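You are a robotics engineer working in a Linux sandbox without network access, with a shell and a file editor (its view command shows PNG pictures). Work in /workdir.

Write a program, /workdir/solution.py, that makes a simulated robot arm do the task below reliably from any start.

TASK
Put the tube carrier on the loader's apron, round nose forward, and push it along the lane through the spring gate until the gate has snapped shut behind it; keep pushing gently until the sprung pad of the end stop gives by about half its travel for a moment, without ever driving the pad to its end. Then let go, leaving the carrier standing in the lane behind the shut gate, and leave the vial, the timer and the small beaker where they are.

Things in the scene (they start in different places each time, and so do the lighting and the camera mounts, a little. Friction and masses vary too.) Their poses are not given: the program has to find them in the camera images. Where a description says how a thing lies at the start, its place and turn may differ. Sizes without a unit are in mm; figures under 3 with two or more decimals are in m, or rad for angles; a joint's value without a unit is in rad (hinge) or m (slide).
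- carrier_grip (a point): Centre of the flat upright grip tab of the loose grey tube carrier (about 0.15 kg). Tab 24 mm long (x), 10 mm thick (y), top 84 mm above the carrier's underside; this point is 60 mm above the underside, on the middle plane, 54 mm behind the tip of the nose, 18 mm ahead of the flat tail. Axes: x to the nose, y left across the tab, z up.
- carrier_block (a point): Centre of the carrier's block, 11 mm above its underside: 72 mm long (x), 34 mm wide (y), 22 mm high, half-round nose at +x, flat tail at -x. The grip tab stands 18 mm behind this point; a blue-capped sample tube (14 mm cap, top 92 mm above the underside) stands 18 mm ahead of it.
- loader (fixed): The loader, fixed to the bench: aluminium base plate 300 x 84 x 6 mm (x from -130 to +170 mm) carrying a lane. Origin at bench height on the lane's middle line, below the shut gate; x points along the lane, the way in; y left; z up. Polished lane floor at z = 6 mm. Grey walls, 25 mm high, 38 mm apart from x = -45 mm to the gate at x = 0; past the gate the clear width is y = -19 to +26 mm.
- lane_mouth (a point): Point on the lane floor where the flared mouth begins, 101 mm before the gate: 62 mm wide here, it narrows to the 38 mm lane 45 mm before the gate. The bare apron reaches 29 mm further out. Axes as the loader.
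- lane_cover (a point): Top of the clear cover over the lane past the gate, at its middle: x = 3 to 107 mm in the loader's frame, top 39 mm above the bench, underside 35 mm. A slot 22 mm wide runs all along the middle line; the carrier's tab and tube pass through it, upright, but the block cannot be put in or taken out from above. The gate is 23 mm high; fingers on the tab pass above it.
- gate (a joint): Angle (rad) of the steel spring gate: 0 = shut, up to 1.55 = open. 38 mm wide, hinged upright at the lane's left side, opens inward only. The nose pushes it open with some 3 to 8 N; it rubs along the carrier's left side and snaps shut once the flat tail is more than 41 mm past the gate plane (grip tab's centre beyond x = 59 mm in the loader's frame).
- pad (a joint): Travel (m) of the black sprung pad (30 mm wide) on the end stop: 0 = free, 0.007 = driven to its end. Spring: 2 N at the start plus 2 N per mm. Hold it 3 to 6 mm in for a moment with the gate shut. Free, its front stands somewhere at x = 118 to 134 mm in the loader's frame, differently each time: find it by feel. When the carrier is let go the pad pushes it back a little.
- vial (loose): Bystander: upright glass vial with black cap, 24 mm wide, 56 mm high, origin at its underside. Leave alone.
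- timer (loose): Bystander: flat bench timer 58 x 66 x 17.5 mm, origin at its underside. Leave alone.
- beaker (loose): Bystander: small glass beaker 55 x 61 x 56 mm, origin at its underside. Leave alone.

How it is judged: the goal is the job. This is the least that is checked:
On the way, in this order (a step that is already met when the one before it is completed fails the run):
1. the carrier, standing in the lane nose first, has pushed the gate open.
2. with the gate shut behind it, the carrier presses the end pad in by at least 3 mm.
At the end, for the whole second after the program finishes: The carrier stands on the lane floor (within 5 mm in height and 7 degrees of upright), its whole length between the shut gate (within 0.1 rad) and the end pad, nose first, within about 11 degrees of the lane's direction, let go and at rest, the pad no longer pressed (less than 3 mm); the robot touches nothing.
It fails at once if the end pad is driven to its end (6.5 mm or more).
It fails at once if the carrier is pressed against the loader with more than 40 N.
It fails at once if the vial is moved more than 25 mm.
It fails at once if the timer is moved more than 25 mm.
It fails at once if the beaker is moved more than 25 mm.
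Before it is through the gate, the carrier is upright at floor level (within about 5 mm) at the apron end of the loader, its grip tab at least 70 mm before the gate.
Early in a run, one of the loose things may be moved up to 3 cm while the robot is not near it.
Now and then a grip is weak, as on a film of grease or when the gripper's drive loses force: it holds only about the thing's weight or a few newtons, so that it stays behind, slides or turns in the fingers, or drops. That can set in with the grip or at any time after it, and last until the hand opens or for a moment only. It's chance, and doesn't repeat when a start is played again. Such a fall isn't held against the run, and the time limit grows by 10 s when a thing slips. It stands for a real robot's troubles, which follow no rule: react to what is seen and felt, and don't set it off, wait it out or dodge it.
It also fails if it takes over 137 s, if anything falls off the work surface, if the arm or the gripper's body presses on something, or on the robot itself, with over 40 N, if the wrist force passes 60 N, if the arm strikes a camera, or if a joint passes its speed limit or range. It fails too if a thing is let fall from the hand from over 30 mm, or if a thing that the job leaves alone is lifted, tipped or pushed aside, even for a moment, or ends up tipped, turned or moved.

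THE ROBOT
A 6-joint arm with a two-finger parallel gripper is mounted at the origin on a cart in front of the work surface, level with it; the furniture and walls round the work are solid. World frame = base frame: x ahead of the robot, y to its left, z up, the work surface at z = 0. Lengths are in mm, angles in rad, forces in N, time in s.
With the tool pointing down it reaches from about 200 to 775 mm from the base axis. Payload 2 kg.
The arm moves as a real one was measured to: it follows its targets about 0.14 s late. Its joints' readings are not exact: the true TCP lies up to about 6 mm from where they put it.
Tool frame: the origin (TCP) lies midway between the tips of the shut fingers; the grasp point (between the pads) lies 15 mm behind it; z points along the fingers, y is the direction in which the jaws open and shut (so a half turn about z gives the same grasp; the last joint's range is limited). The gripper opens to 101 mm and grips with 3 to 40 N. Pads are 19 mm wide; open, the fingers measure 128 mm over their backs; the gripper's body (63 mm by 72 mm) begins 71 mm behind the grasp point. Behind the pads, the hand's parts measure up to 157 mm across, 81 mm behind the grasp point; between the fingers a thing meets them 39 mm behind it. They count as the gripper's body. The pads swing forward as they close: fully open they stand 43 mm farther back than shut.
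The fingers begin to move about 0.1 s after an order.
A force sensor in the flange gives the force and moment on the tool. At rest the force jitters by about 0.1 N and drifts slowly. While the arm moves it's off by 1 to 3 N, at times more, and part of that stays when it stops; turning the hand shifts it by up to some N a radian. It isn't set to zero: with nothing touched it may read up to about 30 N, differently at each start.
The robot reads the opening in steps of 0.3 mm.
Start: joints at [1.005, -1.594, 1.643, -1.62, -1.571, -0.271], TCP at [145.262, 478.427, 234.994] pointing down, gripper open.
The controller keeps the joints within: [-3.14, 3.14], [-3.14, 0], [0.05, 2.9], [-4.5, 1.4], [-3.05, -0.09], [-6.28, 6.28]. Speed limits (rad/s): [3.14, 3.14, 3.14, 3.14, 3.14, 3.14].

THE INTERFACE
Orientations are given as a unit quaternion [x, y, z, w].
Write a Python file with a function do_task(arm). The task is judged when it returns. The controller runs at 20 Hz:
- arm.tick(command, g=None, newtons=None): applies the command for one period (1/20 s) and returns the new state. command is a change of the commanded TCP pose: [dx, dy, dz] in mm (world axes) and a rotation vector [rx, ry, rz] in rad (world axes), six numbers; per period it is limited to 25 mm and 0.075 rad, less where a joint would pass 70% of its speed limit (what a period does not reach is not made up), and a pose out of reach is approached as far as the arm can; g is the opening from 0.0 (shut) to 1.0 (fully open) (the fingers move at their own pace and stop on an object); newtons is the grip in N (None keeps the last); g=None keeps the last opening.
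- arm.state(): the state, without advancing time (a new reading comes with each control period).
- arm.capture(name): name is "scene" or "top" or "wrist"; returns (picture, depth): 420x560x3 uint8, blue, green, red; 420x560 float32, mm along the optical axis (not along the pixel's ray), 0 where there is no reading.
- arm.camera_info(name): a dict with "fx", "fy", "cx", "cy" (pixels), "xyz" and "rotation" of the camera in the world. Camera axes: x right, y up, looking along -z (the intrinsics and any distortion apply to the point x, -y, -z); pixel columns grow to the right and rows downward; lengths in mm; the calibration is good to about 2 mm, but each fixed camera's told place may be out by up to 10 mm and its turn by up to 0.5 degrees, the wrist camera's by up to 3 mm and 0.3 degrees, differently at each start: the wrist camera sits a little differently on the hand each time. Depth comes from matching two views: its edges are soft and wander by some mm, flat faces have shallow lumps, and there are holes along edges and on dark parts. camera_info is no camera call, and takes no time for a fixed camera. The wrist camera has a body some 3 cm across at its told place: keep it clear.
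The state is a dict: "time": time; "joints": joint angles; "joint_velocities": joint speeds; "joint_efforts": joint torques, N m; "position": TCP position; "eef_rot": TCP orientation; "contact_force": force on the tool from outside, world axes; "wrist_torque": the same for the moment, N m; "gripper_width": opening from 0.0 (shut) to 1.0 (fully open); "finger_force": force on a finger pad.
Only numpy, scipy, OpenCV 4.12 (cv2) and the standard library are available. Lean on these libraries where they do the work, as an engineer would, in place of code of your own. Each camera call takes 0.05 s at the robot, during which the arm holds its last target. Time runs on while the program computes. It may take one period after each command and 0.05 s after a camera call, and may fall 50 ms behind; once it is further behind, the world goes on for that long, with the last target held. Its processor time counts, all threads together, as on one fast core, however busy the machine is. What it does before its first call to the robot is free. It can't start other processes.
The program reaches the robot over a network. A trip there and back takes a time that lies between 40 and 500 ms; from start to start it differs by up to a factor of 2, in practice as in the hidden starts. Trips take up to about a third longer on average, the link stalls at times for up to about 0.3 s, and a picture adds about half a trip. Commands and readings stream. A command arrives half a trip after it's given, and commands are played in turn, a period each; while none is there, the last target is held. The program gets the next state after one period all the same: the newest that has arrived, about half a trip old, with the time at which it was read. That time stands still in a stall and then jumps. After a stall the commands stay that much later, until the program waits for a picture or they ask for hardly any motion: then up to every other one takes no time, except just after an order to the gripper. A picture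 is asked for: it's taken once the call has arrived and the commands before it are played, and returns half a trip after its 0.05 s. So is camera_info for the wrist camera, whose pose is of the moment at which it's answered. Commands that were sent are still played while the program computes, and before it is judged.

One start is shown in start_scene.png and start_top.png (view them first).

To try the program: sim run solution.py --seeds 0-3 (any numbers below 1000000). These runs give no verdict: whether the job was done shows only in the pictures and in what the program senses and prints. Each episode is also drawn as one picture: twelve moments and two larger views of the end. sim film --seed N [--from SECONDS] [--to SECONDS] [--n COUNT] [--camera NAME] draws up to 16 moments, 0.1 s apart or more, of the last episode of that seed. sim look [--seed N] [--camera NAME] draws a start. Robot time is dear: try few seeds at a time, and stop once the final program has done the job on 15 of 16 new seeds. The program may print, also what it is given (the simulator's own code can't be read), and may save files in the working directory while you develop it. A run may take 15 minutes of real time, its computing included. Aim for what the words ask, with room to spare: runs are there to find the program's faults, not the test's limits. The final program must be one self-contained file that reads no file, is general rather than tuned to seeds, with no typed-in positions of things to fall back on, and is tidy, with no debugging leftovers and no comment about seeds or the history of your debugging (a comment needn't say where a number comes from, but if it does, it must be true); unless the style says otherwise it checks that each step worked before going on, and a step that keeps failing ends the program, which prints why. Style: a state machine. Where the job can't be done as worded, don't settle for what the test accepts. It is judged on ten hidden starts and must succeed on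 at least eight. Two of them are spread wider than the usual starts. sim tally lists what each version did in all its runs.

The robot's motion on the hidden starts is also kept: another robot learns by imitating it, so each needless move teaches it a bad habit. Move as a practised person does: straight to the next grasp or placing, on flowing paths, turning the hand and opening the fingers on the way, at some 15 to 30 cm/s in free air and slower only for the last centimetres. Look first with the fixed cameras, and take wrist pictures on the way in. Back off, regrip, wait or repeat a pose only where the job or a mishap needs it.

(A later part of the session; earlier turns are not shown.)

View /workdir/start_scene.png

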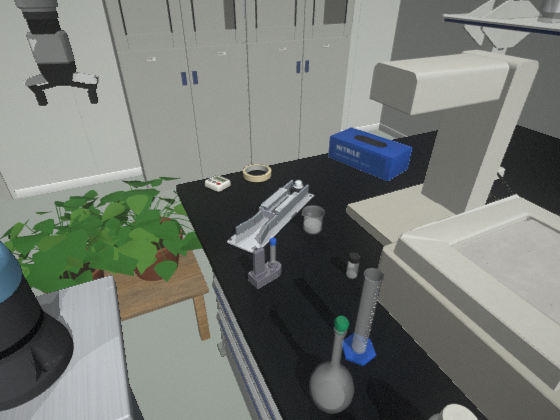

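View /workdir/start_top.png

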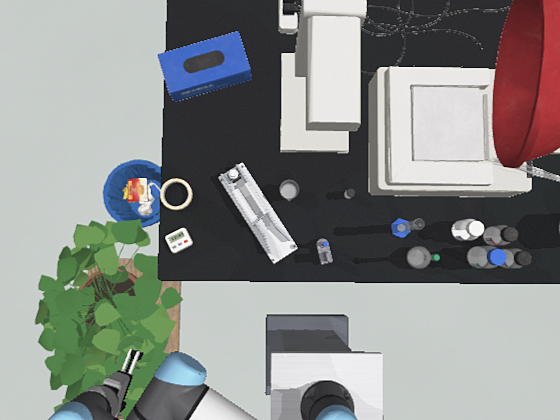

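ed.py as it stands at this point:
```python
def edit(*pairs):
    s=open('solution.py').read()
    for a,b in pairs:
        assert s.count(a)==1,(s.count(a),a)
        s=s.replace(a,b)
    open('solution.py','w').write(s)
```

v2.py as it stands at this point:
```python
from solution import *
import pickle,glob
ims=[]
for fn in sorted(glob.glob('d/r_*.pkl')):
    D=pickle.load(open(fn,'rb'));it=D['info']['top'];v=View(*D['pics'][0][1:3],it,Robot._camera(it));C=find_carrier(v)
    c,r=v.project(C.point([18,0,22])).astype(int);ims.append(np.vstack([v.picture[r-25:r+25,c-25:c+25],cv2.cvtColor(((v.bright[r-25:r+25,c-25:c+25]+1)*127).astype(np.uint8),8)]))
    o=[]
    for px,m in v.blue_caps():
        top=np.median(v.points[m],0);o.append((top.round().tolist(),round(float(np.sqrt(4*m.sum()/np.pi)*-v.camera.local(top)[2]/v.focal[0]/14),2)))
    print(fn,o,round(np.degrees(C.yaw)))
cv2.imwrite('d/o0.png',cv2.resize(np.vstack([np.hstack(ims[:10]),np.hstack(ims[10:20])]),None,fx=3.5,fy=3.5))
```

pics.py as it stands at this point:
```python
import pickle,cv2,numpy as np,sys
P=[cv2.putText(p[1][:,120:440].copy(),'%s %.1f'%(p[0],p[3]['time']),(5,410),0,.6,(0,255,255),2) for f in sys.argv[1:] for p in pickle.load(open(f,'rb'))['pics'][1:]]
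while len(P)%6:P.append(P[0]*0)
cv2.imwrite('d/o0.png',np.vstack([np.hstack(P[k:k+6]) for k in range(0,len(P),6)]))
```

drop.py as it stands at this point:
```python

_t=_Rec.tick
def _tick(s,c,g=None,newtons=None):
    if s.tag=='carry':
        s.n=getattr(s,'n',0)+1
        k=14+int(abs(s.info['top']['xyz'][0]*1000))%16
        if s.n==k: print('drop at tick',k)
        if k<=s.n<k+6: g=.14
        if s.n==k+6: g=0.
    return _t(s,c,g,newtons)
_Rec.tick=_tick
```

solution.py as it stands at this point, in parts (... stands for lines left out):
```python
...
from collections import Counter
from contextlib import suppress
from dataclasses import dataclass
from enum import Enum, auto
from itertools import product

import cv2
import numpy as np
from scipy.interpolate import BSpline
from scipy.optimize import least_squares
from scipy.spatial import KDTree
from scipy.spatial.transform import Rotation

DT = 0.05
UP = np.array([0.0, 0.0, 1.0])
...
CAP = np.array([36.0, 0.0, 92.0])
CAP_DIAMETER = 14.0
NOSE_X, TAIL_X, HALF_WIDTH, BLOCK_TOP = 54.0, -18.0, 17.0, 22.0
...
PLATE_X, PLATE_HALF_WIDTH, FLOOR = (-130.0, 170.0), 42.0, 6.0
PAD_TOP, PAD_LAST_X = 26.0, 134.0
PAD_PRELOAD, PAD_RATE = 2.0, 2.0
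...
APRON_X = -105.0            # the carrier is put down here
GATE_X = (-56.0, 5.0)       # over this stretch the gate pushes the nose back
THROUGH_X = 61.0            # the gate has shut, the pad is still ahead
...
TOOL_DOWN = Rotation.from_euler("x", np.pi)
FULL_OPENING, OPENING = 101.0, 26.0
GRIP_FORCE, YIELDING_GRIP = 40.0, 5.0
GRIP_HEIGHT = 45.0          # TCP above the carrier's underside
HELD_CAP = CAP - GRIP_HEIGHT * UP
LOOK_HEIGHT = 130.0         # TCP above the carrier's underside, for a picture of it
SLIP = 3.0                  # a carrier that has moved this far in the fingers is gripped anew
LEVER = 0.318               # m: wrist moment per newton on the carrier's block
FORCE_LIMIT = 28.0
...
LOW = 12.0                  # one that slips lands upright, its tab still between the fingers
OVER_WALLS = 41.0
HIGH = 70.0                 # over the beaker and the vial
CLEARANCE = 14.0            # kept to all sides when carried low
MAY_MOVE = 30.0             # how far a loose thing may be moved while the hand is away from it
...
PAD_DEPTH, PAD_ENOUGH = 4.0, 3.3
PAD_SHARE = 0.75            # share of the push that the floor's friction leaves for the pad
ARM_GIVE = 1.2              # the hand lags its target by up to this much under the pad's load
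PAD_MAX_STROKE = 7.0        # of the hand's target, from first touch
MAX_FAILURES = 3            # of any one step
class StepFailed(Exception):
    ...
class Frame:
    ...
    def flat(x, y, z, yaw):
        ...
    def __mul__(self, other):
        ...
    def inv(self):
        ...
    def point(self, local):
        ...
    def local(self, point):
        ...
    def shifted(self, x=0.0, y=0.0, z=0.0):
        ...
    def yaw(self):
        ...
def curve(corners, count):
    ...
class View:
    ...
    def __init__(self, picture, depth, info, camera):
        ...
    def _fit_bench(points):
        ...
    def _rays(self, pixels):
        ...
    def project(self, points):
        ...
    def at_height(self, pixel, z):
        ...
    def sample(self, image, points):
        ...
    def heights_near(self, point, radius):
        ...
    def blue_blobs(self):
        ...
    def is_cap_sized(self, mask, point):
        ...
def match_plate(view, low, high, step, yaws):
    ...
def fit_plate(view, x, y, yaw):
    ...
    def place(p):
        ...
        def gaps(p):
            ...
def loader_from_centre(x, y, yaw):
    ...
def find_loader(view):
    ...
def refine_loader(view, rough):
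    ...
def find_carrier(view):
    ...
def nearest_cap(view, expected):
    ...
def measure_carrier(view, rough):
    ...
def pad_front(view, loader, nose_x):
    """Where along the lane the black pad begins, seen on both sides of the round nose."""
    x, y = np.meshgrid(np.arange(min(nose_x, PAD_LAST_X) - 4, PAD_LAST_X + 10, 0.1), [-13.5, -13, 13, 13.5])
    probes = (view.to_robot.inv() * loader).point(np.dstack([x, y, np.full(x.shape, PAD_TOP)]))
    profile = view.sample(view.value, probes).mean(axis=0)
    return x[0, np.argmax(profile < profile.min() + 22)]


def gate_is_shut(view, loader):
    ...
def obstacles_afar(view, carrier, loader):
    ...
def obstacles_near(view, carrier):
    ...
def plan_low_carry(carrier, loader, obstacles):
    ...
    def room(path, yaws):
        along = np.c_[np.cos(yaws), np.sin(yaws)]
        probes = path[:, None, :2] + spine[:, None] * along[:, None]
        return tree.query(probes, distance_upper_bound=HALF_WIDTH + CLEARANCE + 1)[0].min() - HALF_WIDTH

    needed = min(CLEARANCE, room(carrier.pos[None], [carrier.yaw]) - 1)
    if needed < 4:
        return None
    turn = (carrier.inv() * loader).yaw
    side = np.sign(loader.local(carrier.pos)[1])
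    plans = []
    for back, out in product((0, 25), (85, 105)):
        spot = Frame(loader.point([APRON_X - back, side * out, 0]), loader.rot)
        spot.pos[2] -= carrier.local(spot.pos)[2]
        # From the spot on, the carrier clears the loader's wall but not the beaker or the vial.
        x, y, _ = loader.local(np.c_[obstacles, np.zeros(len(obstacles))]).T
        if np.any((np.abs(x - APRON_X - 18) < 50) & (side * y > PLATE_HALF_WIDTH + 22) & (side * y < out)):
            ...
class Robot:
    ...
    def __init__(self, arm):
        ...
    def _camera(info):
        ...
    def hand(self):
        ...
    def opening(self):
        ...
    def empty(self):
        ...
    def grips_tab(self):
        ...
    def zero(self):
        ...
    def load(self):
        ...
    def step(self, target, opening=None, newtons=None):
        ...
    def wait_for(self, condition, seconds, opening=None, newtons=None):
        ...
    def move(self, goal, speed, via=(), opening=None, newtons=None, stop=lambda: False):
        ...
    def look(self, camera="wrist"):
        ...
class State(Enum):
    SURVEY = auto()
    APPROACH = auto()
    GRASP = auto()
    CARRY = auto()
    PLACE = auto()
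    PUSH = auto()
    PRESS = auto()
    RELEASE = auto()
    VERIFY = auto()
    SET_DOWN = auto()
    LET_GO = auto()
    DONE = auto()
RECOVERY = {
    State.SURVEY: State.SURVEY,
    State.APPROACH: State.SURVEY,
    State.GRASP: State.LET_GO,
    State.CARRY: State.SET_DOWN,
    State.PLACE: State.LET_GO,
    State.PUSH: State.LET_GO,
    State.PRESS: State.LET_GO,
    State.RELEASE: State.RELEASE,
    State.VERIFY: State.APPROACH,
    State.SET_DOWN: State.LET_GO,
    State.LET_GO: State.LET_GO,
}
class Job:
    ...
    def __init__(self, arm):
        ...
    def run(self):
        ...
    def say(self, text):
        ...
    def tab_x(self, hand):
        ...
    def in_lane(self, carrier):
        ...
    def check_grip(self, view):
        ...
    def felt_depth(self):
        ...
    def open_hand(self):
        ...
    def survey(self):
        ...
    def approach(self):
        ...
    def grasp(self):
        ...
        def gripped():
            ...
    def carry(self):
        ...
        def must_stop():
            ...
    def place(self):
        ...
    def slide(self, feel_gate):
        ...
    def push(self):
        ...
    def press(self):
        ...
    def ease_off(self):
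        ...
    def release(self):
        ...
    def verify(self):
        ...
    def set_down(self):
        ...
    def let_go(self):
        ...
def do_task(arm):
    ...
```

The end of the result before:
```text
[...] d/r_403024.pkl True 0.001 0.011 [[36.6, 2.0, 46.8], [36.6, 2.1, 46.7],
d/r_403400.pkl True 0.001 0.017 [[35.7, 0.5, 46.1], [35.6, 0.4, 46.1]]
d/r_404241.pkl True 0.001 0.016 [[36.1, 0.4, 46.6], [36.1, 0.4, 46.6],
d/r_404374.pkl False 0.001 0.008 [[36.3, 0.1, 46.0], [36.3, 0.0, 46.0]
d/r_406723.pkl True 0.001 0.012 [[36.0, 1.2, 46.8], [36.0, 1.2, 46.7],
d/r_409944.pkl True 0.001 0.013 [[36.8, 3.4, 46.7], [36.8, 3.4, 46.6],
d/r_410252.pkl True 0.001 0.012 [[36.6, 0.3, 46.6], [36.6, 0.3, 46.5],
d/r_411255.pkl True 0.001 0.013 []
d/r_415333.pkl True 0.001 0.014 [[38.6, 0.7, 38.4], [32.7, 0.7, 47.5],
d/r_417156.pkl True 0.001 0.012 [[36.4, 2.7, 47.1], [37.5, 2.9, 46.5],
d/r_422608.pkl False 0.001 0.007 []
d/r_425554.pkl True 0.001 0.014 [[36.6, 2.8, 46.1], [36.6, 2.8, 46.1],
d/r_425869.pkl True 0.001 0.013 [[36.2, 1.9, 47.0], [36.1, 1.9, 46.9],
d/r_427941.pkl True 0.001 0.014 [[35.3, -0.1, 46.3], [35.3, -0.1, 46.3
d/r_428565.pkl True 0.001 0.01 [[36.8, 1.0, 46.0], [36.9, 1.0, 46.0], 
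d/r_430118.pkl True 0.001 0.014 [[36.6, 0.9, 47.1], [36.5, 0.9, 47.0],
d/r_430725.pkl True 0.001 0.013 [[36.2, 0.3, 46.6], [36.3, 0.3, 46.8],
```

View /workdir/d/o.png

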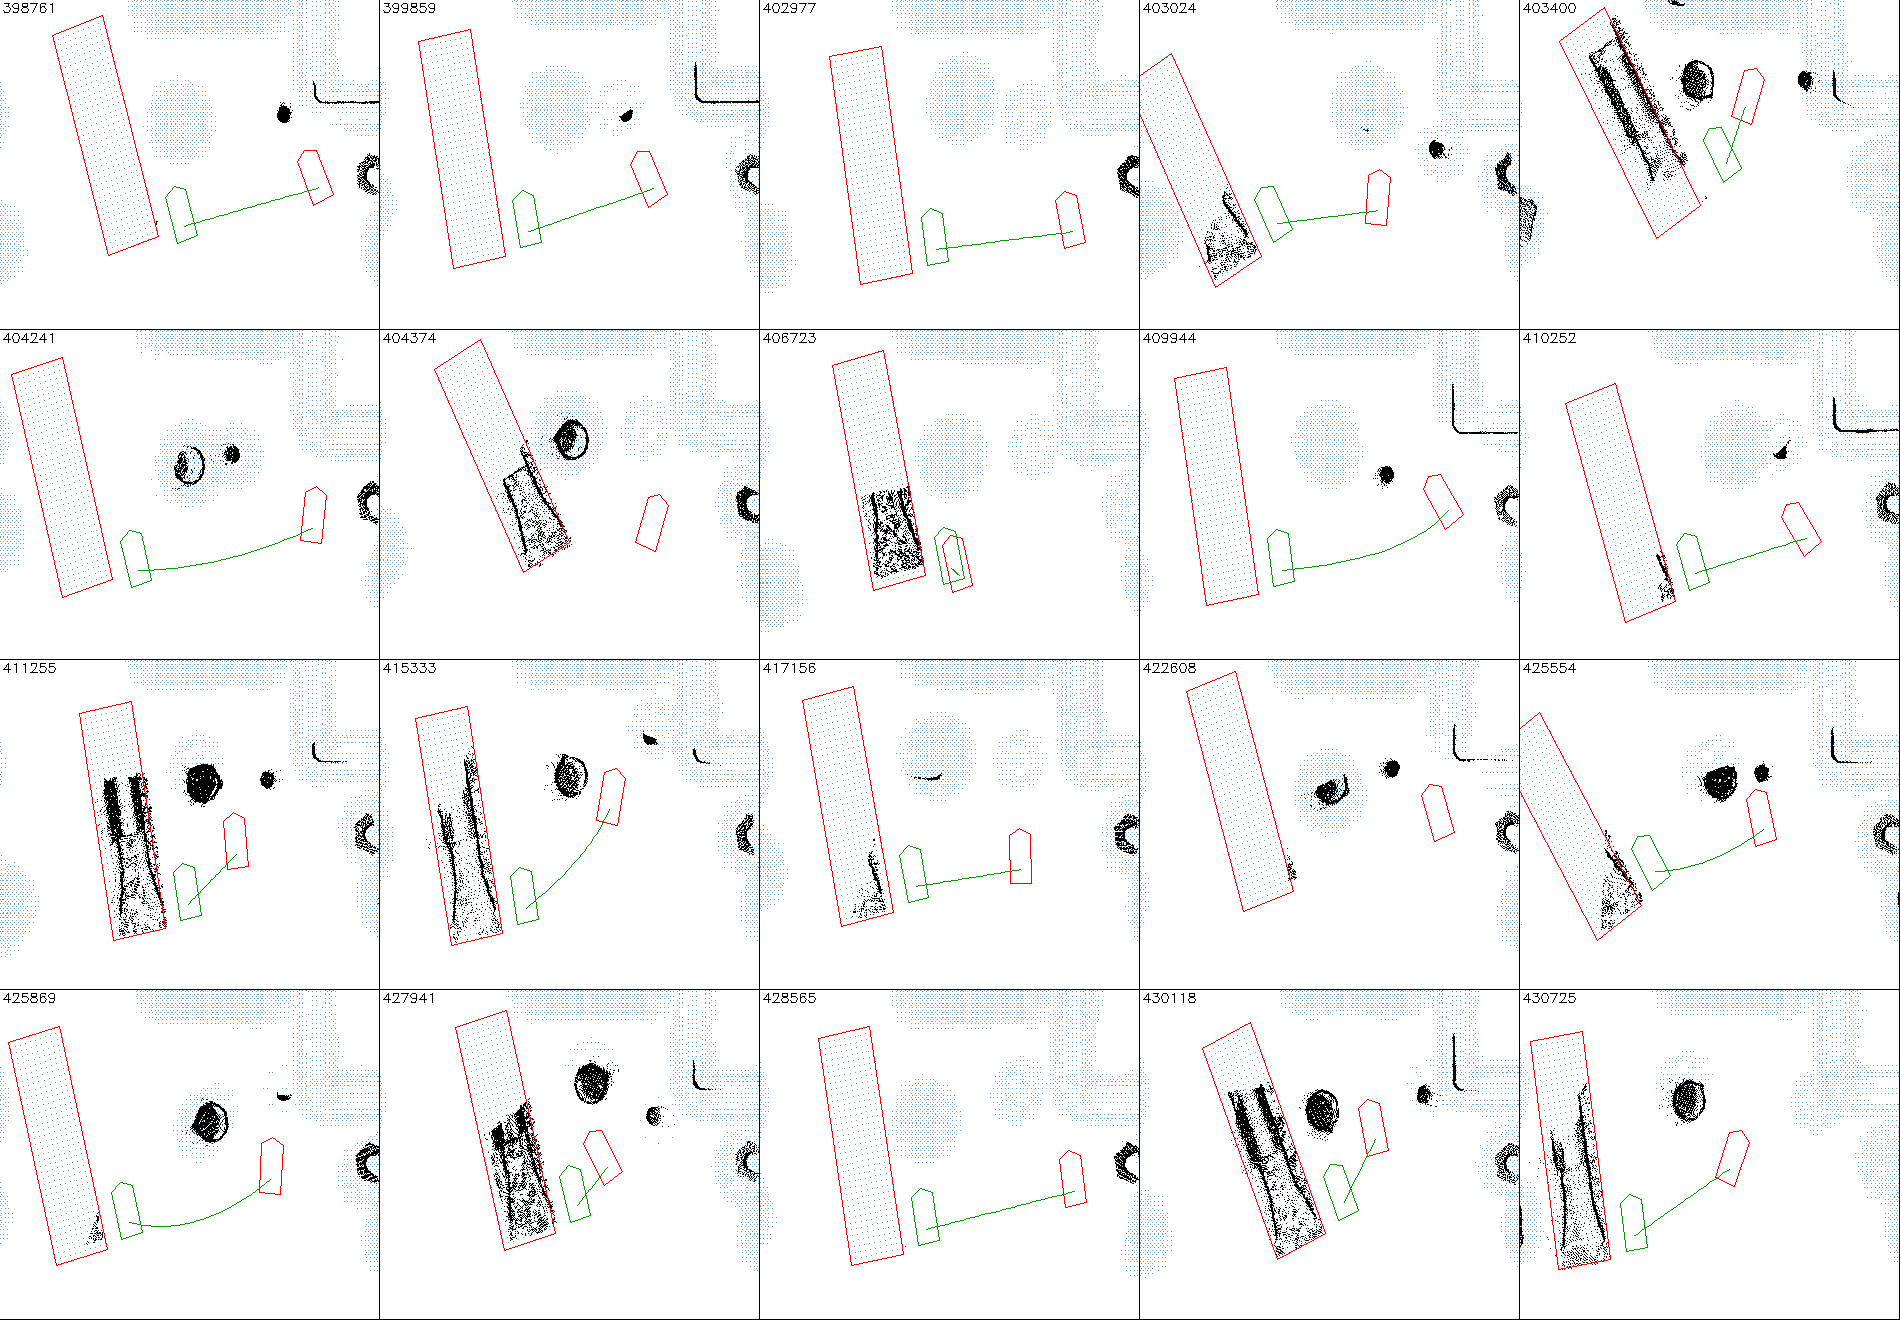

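```bash
cd /workdir; python3 - <<'E'
from ed import edit
edit(("np.abs(x - APRON_X - 18) < 50","np.abs(x - APRON_X + back - 22) < 54"))
E
cat > drop.py <<'E'

_t=_Rec.tick
def _tick(s,c,g=None,newtons=None):
    if s.tag=='carry':
        s.n=getattr(s,'n',0)+1
        h=int(abs(s.info['top']['xyz'][0]*1000));k=4+h%8
        if s.n==k: print('drop at tick',k,'kind',h%2)
        if h%2:
            if k<=s.n<k+5: g=.115
            if s.n==k+5: g=0.
        elif s.n==k: newtons=3
    return _t(s,c,g,newtons)
_Rec.tick=_tick
E
cat solution.py rec.py > dev.py; sim run dev.py --seeds 14,20,21,22 | grep -v drawn| tee last.txt; cat dev.py drop.py > dev2.py;  sim run dev2.py --seeds 16-19 | grep -v drawn| tee last2.txt
```

```text
seed 14: ran (25.56 s, 0.28 s of it while the program computed)
  peaks (forces smoothed over 0.04 s; joint_speed as a share of its limit): {'wrist_N': 16.29, 'joint_speed': 0.32}
  printed:
    [ 20.8 s] pad pressed in: 4.1 mm by feel, 4.6 mm by sight
    [ 23.9 s] done: gate shut, nose -0.6 mm from the free pad, 1.6 mm and 0.2 degrees off the lane's middle line
    log d/r_403400.pkl
seed 20: ran (22.66 s, 0.24 s of it while the program computed)
  peaks (forces smoothed over 0.04 s; joint_speed as a share of its limit): {'wrist_N': 18.85, 'joint_speed': 0.26}
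  printed:
    [ 18.4 s] pad pressed in: 4.2 mm by feel, 3.7 mm by sight
    [ 21.1 s] done: gate shut, nose 0.8 mm from the free pad, 1.4 mm and -0.2 degrees off the lane's middle line
    log d/r_434372.pkl
seed 21: ran (24.3 s, 0.23 s of it while the program computed)
  peaks (forces smoothed over 0.04 s; joint_speed as a share of its limit): {'wrist_N': 16.61, 'joint_speed': 0.25}
  printed:
    [ 20.1 s] pad pressed in: 4.1 mm by feel, 7.6 mm by sight
    [ 22.8 s] done: gate shut, nose 0.8 mm from the free pad, 1.7 mm and -0.1 degrees off the lane's middle line
    log d/r_426701.pkl
seed 22: ran (24.18 s, 0.29 s of it while the program computed)
  peaks (forces smoothed over 0.04 s; joint_speed as a share of its limit): {'wrist_N': 16.01, 'joint_speed': 0.25}
  printed:
    [ 19.6 s] pad pressed in: 4.1 mm by feel, 7.6 mm by sight
    [ 22.6 s] done: gate shut, nose 0.2 mm from the free pad, 0.0 mm and 1.1 degrees off the lane's middle line
    log d/r_427537.pkl
4 run
seed 16: ran (29.25 s, 0.17 s of it while the program computed)
  peaks (forces smoothed over 0.04 s; joint_speed as a share of its limit): {'wrist_N': 17.52, 'joint_speed': 0.25}
  printed:
    drop at tick 5 kind 1
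    [  8.3 s] CARRY failed: the carrier has slipped 3 mm back and 11 mm down
    [ 24.9 s] pad pressed in: 4.2 mm by feel, 4.4 mm by sight
    [ 27.7 s] done: gate shut, nose 0.3 mm from the free pad, 1.5 mm and -0.3 degrees off the lane's middle line
    log d/r_398761.pkl
seed 17: ran (29.37 s, 0.17 s of it while the program computed)
  peaks (forces smoothed over 0.04 s; joint_speed as a share of its limit): {'wrist_N': 18.15, 'joint_speed': 0.24}
  printed:
    drop at tick 4 kind 0
    [ 10.0 s] CARRY failed: the carrier has slipped -2 mm back and 12 mm down
    [ 24.6 s] pad pressed in: 4.2 mm by feel, 4.2 mm by sight
    [ 27.8 s] done: gate shut, nose 0.8 mm from the free pad, 2.3 mm and -0.0 degrees off the lane's middle line
    log d/r_422608.pkl
seed 18: ran (31.05 s, 0.22 s of it while the program computed)
  peaks (forces smoothed over 0.04 s; joint_speed as a share of its limit): {'wrist_N': 16.52, 'joint_speed': 0.24}
  printed:
    drop at tick 7 kind 1
    [  8.7 s] CARRY failed: the carrier has slipped 1 mm back and 12 mm down
    [ 26.6 s] pad pressed in: 4.1 mm by feel, 4.3 mm by sight
    [ 29.5 s] done: gate shut, nose 0.3 mm from the free pad, 1.2 mm and 0.5 degrees off the lane's middle line
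    log d/r_399859.pkl
seed 19: ran (29.68 s, 0.23 s of it while the program computed)
  peaks (forces smoothed over 0.04 s; joint_speed as a share of its limit): {'wrist_N': 15.76, 'joint_speed': 0.22}
  printed:
    drop at tick 11 kind 1
    [  8.1 s] CARRY failed: the carrier has slipped 0 mm back and 12 mm down
    [ 25.0 s] pad pressed in: 4.0 mm by feel, 4.3 mm by sight
    [ 28.1 s] done: gate shut, nose -0.2 mm from the free pad, 1.3 mm and -0.1 degrees off the lane's middle line
    log d/r_411255.pkl
4 run
```

```bash
cd /workdir; cat > pad.py <<'E'
from solution import *
import pickle,sys
def tcp(s): return Frame(np.array(s['position']),Rotation.from_quat(s['eef_rot'])*TOOL_DOWN)
rows=[]
for fn in sys.argv[1:]:
    D=pickle.load(open(fn,'rb'));i=D['info']['wrist'];mount=tcp(D['s0']).inv()*Robot._camera(i)
    it=D['info']['top'];L=find_loader(View(*D['pics'][0][1:3],it,Robot._camera(it)));r=[]
    for n,p,d,s,_ in D['pics'][-3:]:
        v=View(p,d,i,tcp(s)*mount);L=refine_loader(v,L);l=v.to_robot.inv()*L
        X,Y=np.meshgrid(np.arange(105,155,.1),np.arange(20,-20,-.1));im=cv2.remap(p,v.project(l.point(np.dstack([X,Y,X*0+26]))).astype(np.float32),None,1)
        for yy,c in ((13.2,(0,0,255)),(-13.2,(0,255,0)),(9,(255,0,0))):
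            pr=v.sample(v.value,l.point(np.dstack([X[:1],X[:1]*0+yy,X[:1]*0+26])))[0]
            cv2.polylines(im,[np.c_[np.arange(len(pr)),399-pr*1.5].astype(np.int32)],False,c)
        for x in range(105,155,5): cv2.putText(im,str(x),((x-105)*10,12),0,.4,(0,200,255));cv2.line(im,((x-105)*10,0),((x-105)*10,20),(0,200,255))
        r.append(im)
    rows.append(np.hstack(r))
cv2.imwrite('d/o.png',np.vstack(rows))
E
python3 pad.py d/r_426701.pkl d/r_427537.pkl d/r_403400.pkl d/r_409944.pkl
```

View /workdir/d/o.png

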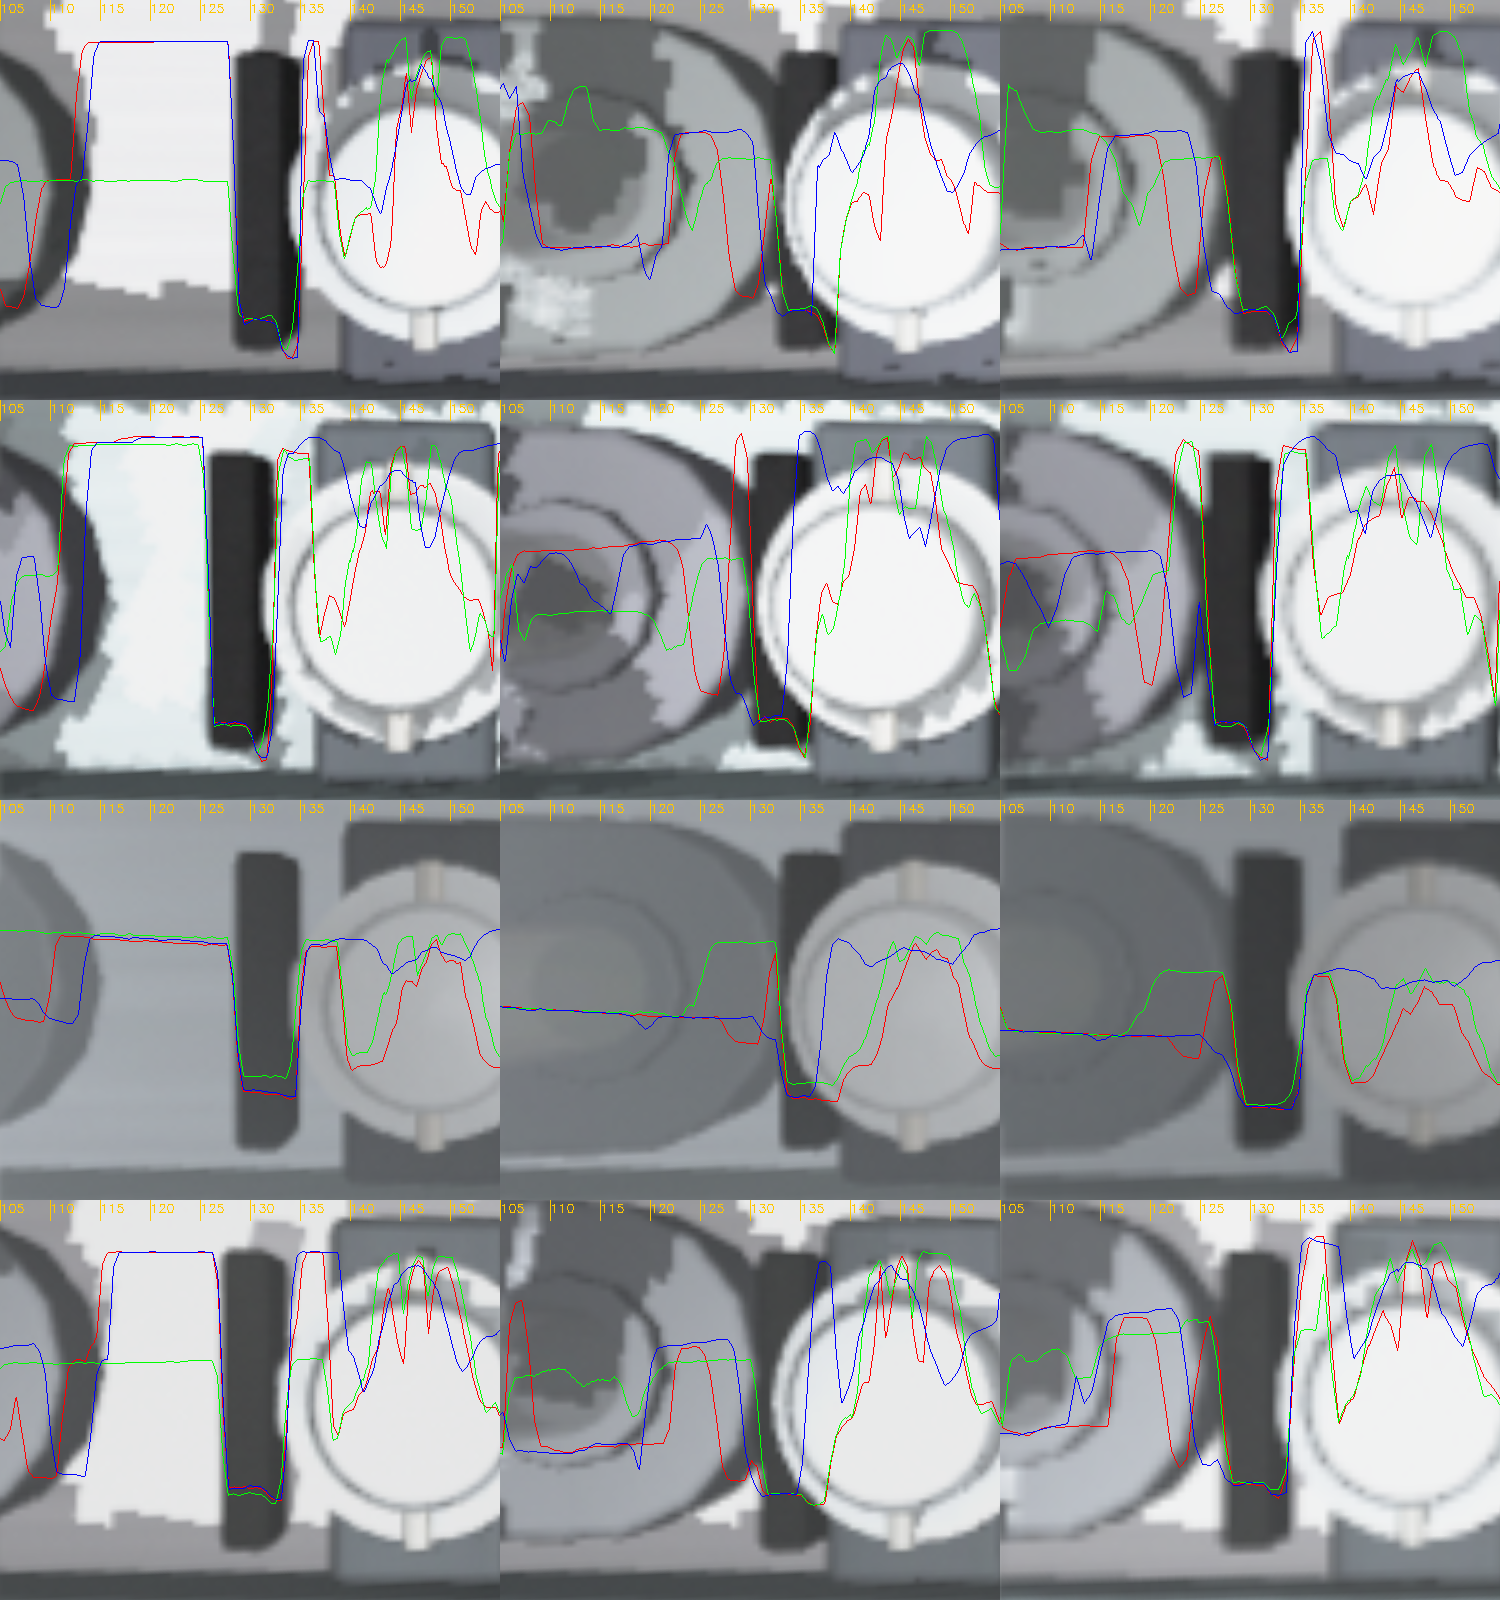

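```bash
cd /workdir; python3 - <<'E'
from ed import edit
edit(('''    profile = view.sample(view.value, probes).mean(axis=0)
    return x[0, np.argmax(profile < profile.min() + 22)]
''','''    # The strongest step from light to a dark that lasts for some millimetres on both sides.
    windows = sliding_window_view(view.sample(view.value, probes).max(axis=0) + 1, 41)
    return x[0, 5 + np.argmax(windows[:, 0] / windows[:, 10:].max(axis=1))]
'''),("PAD_LAST_X + 10, 0.1","PAD_LAST_X + 13, 0.1"),
("from scipy.interpolate","from numpy.lib.stride_tricks import sliding_window_view\nfrom scipy.interpolate"))
E
cat > v2.py <<'E'
from solution import *
import pickle,glob
def tcp(s): return Frame(np.array(s['position']),Rotation.from_quat(s['eef_rot'])*TOOL_DOWN)
for fn in sorted(glob.glob('d/r_*.pkl')):
    D=pickle.load(open(fn,'rb'));i=D['info']['wrist'];mount=tcp(D['s0']).inv()*Robot._camera(i)
    it=D['info']['top'];L=find_loader(View(*D['pics'][0][1:3],it,Robot._camera(it)));r=[]
    for n,p,d,s,_ in D['pics'][-3:]:
        v=View(p,d,i,tcp(s)*mount);L=refine_loader(v,L);r.append(pad_front(v,L,r[0]+2 if len(r)==1 else 115 if not r else r[0]))
    x,y,z=(v.to_robot.inv()*L).local(v.points[v.valid]).T
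    print(fn,np.round([r[0],r[1]-r[0],r[2]-r[0]],1),np.sum((np.abs(x) < 5) & (np.abs(y) < 8) & (np.abs(z - 22) < 8)))
E
python3 v2.py; python3 plot.py d/r_427537.pkl d/r_399859.pkl; python3 pics.py d/r_427537.pkl d/r_399859.pkl
```

View /workdir/d/o.png

View /workdir/d/o0.png

```text
d/r_398761.pkl [1.282e+02 4.600e+00 1.000e-01] 147
d/r_399859.pkl [134.1   4.3  -0.3] 162
d/r_402977.pkl [120.5   4.1   0.3] 170
d/r_403024.pkl [132.2   4.7   0.4] 145
d/r_403400.pkl [128.8   4.3  -0.3] 155
d/r_404241.pkl [119.2   4.    0.5] 162
d/r_404374.pkl [1.3e+02 4.4e+00 1.0e-01] 155
d/r_406723.pkl [124.2   4.2  -0.2] 166
d/r_409944.pkl [127.3   3.8  -0. ] 141
d/r_410252.pkl [133.9   4.5   0.2] 162
d/r_411255.pkl [1.232e+02 4.400e+00 1.000e-01] 138
d/r_415333.pkl [127.8   3.7   0.5] 154
d/r_417156.pkl [126.3   4.3  -0. ] 158
d/r_422608.pkl [ 1.219e+02  3.900e+00 -1.000e-01] 152
d/r_425554.pkl [123.6   3.5  -0. ] 206
d/r_425869.pkl [122.8   4.1   0.7] 149
d/r_426701.pkl [128.4   4.3  -0.2] 160
d/r_427537.pkl [1.259e+02 4.500e+00 1.000e-01] 146
d/r_427941.pkl [119.8   4.   -0.2] 158
d/r_428565.pkl [128.4   3.9   0.2] 163
d/r_430118.pkl [119.6   3.6   0.3] 163
d/r_430725.pkl [1.315e+02 3.400e+00 1.000e-01] 182
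d/r_434372.pkl [124.9   4.1   0.2] 158
```

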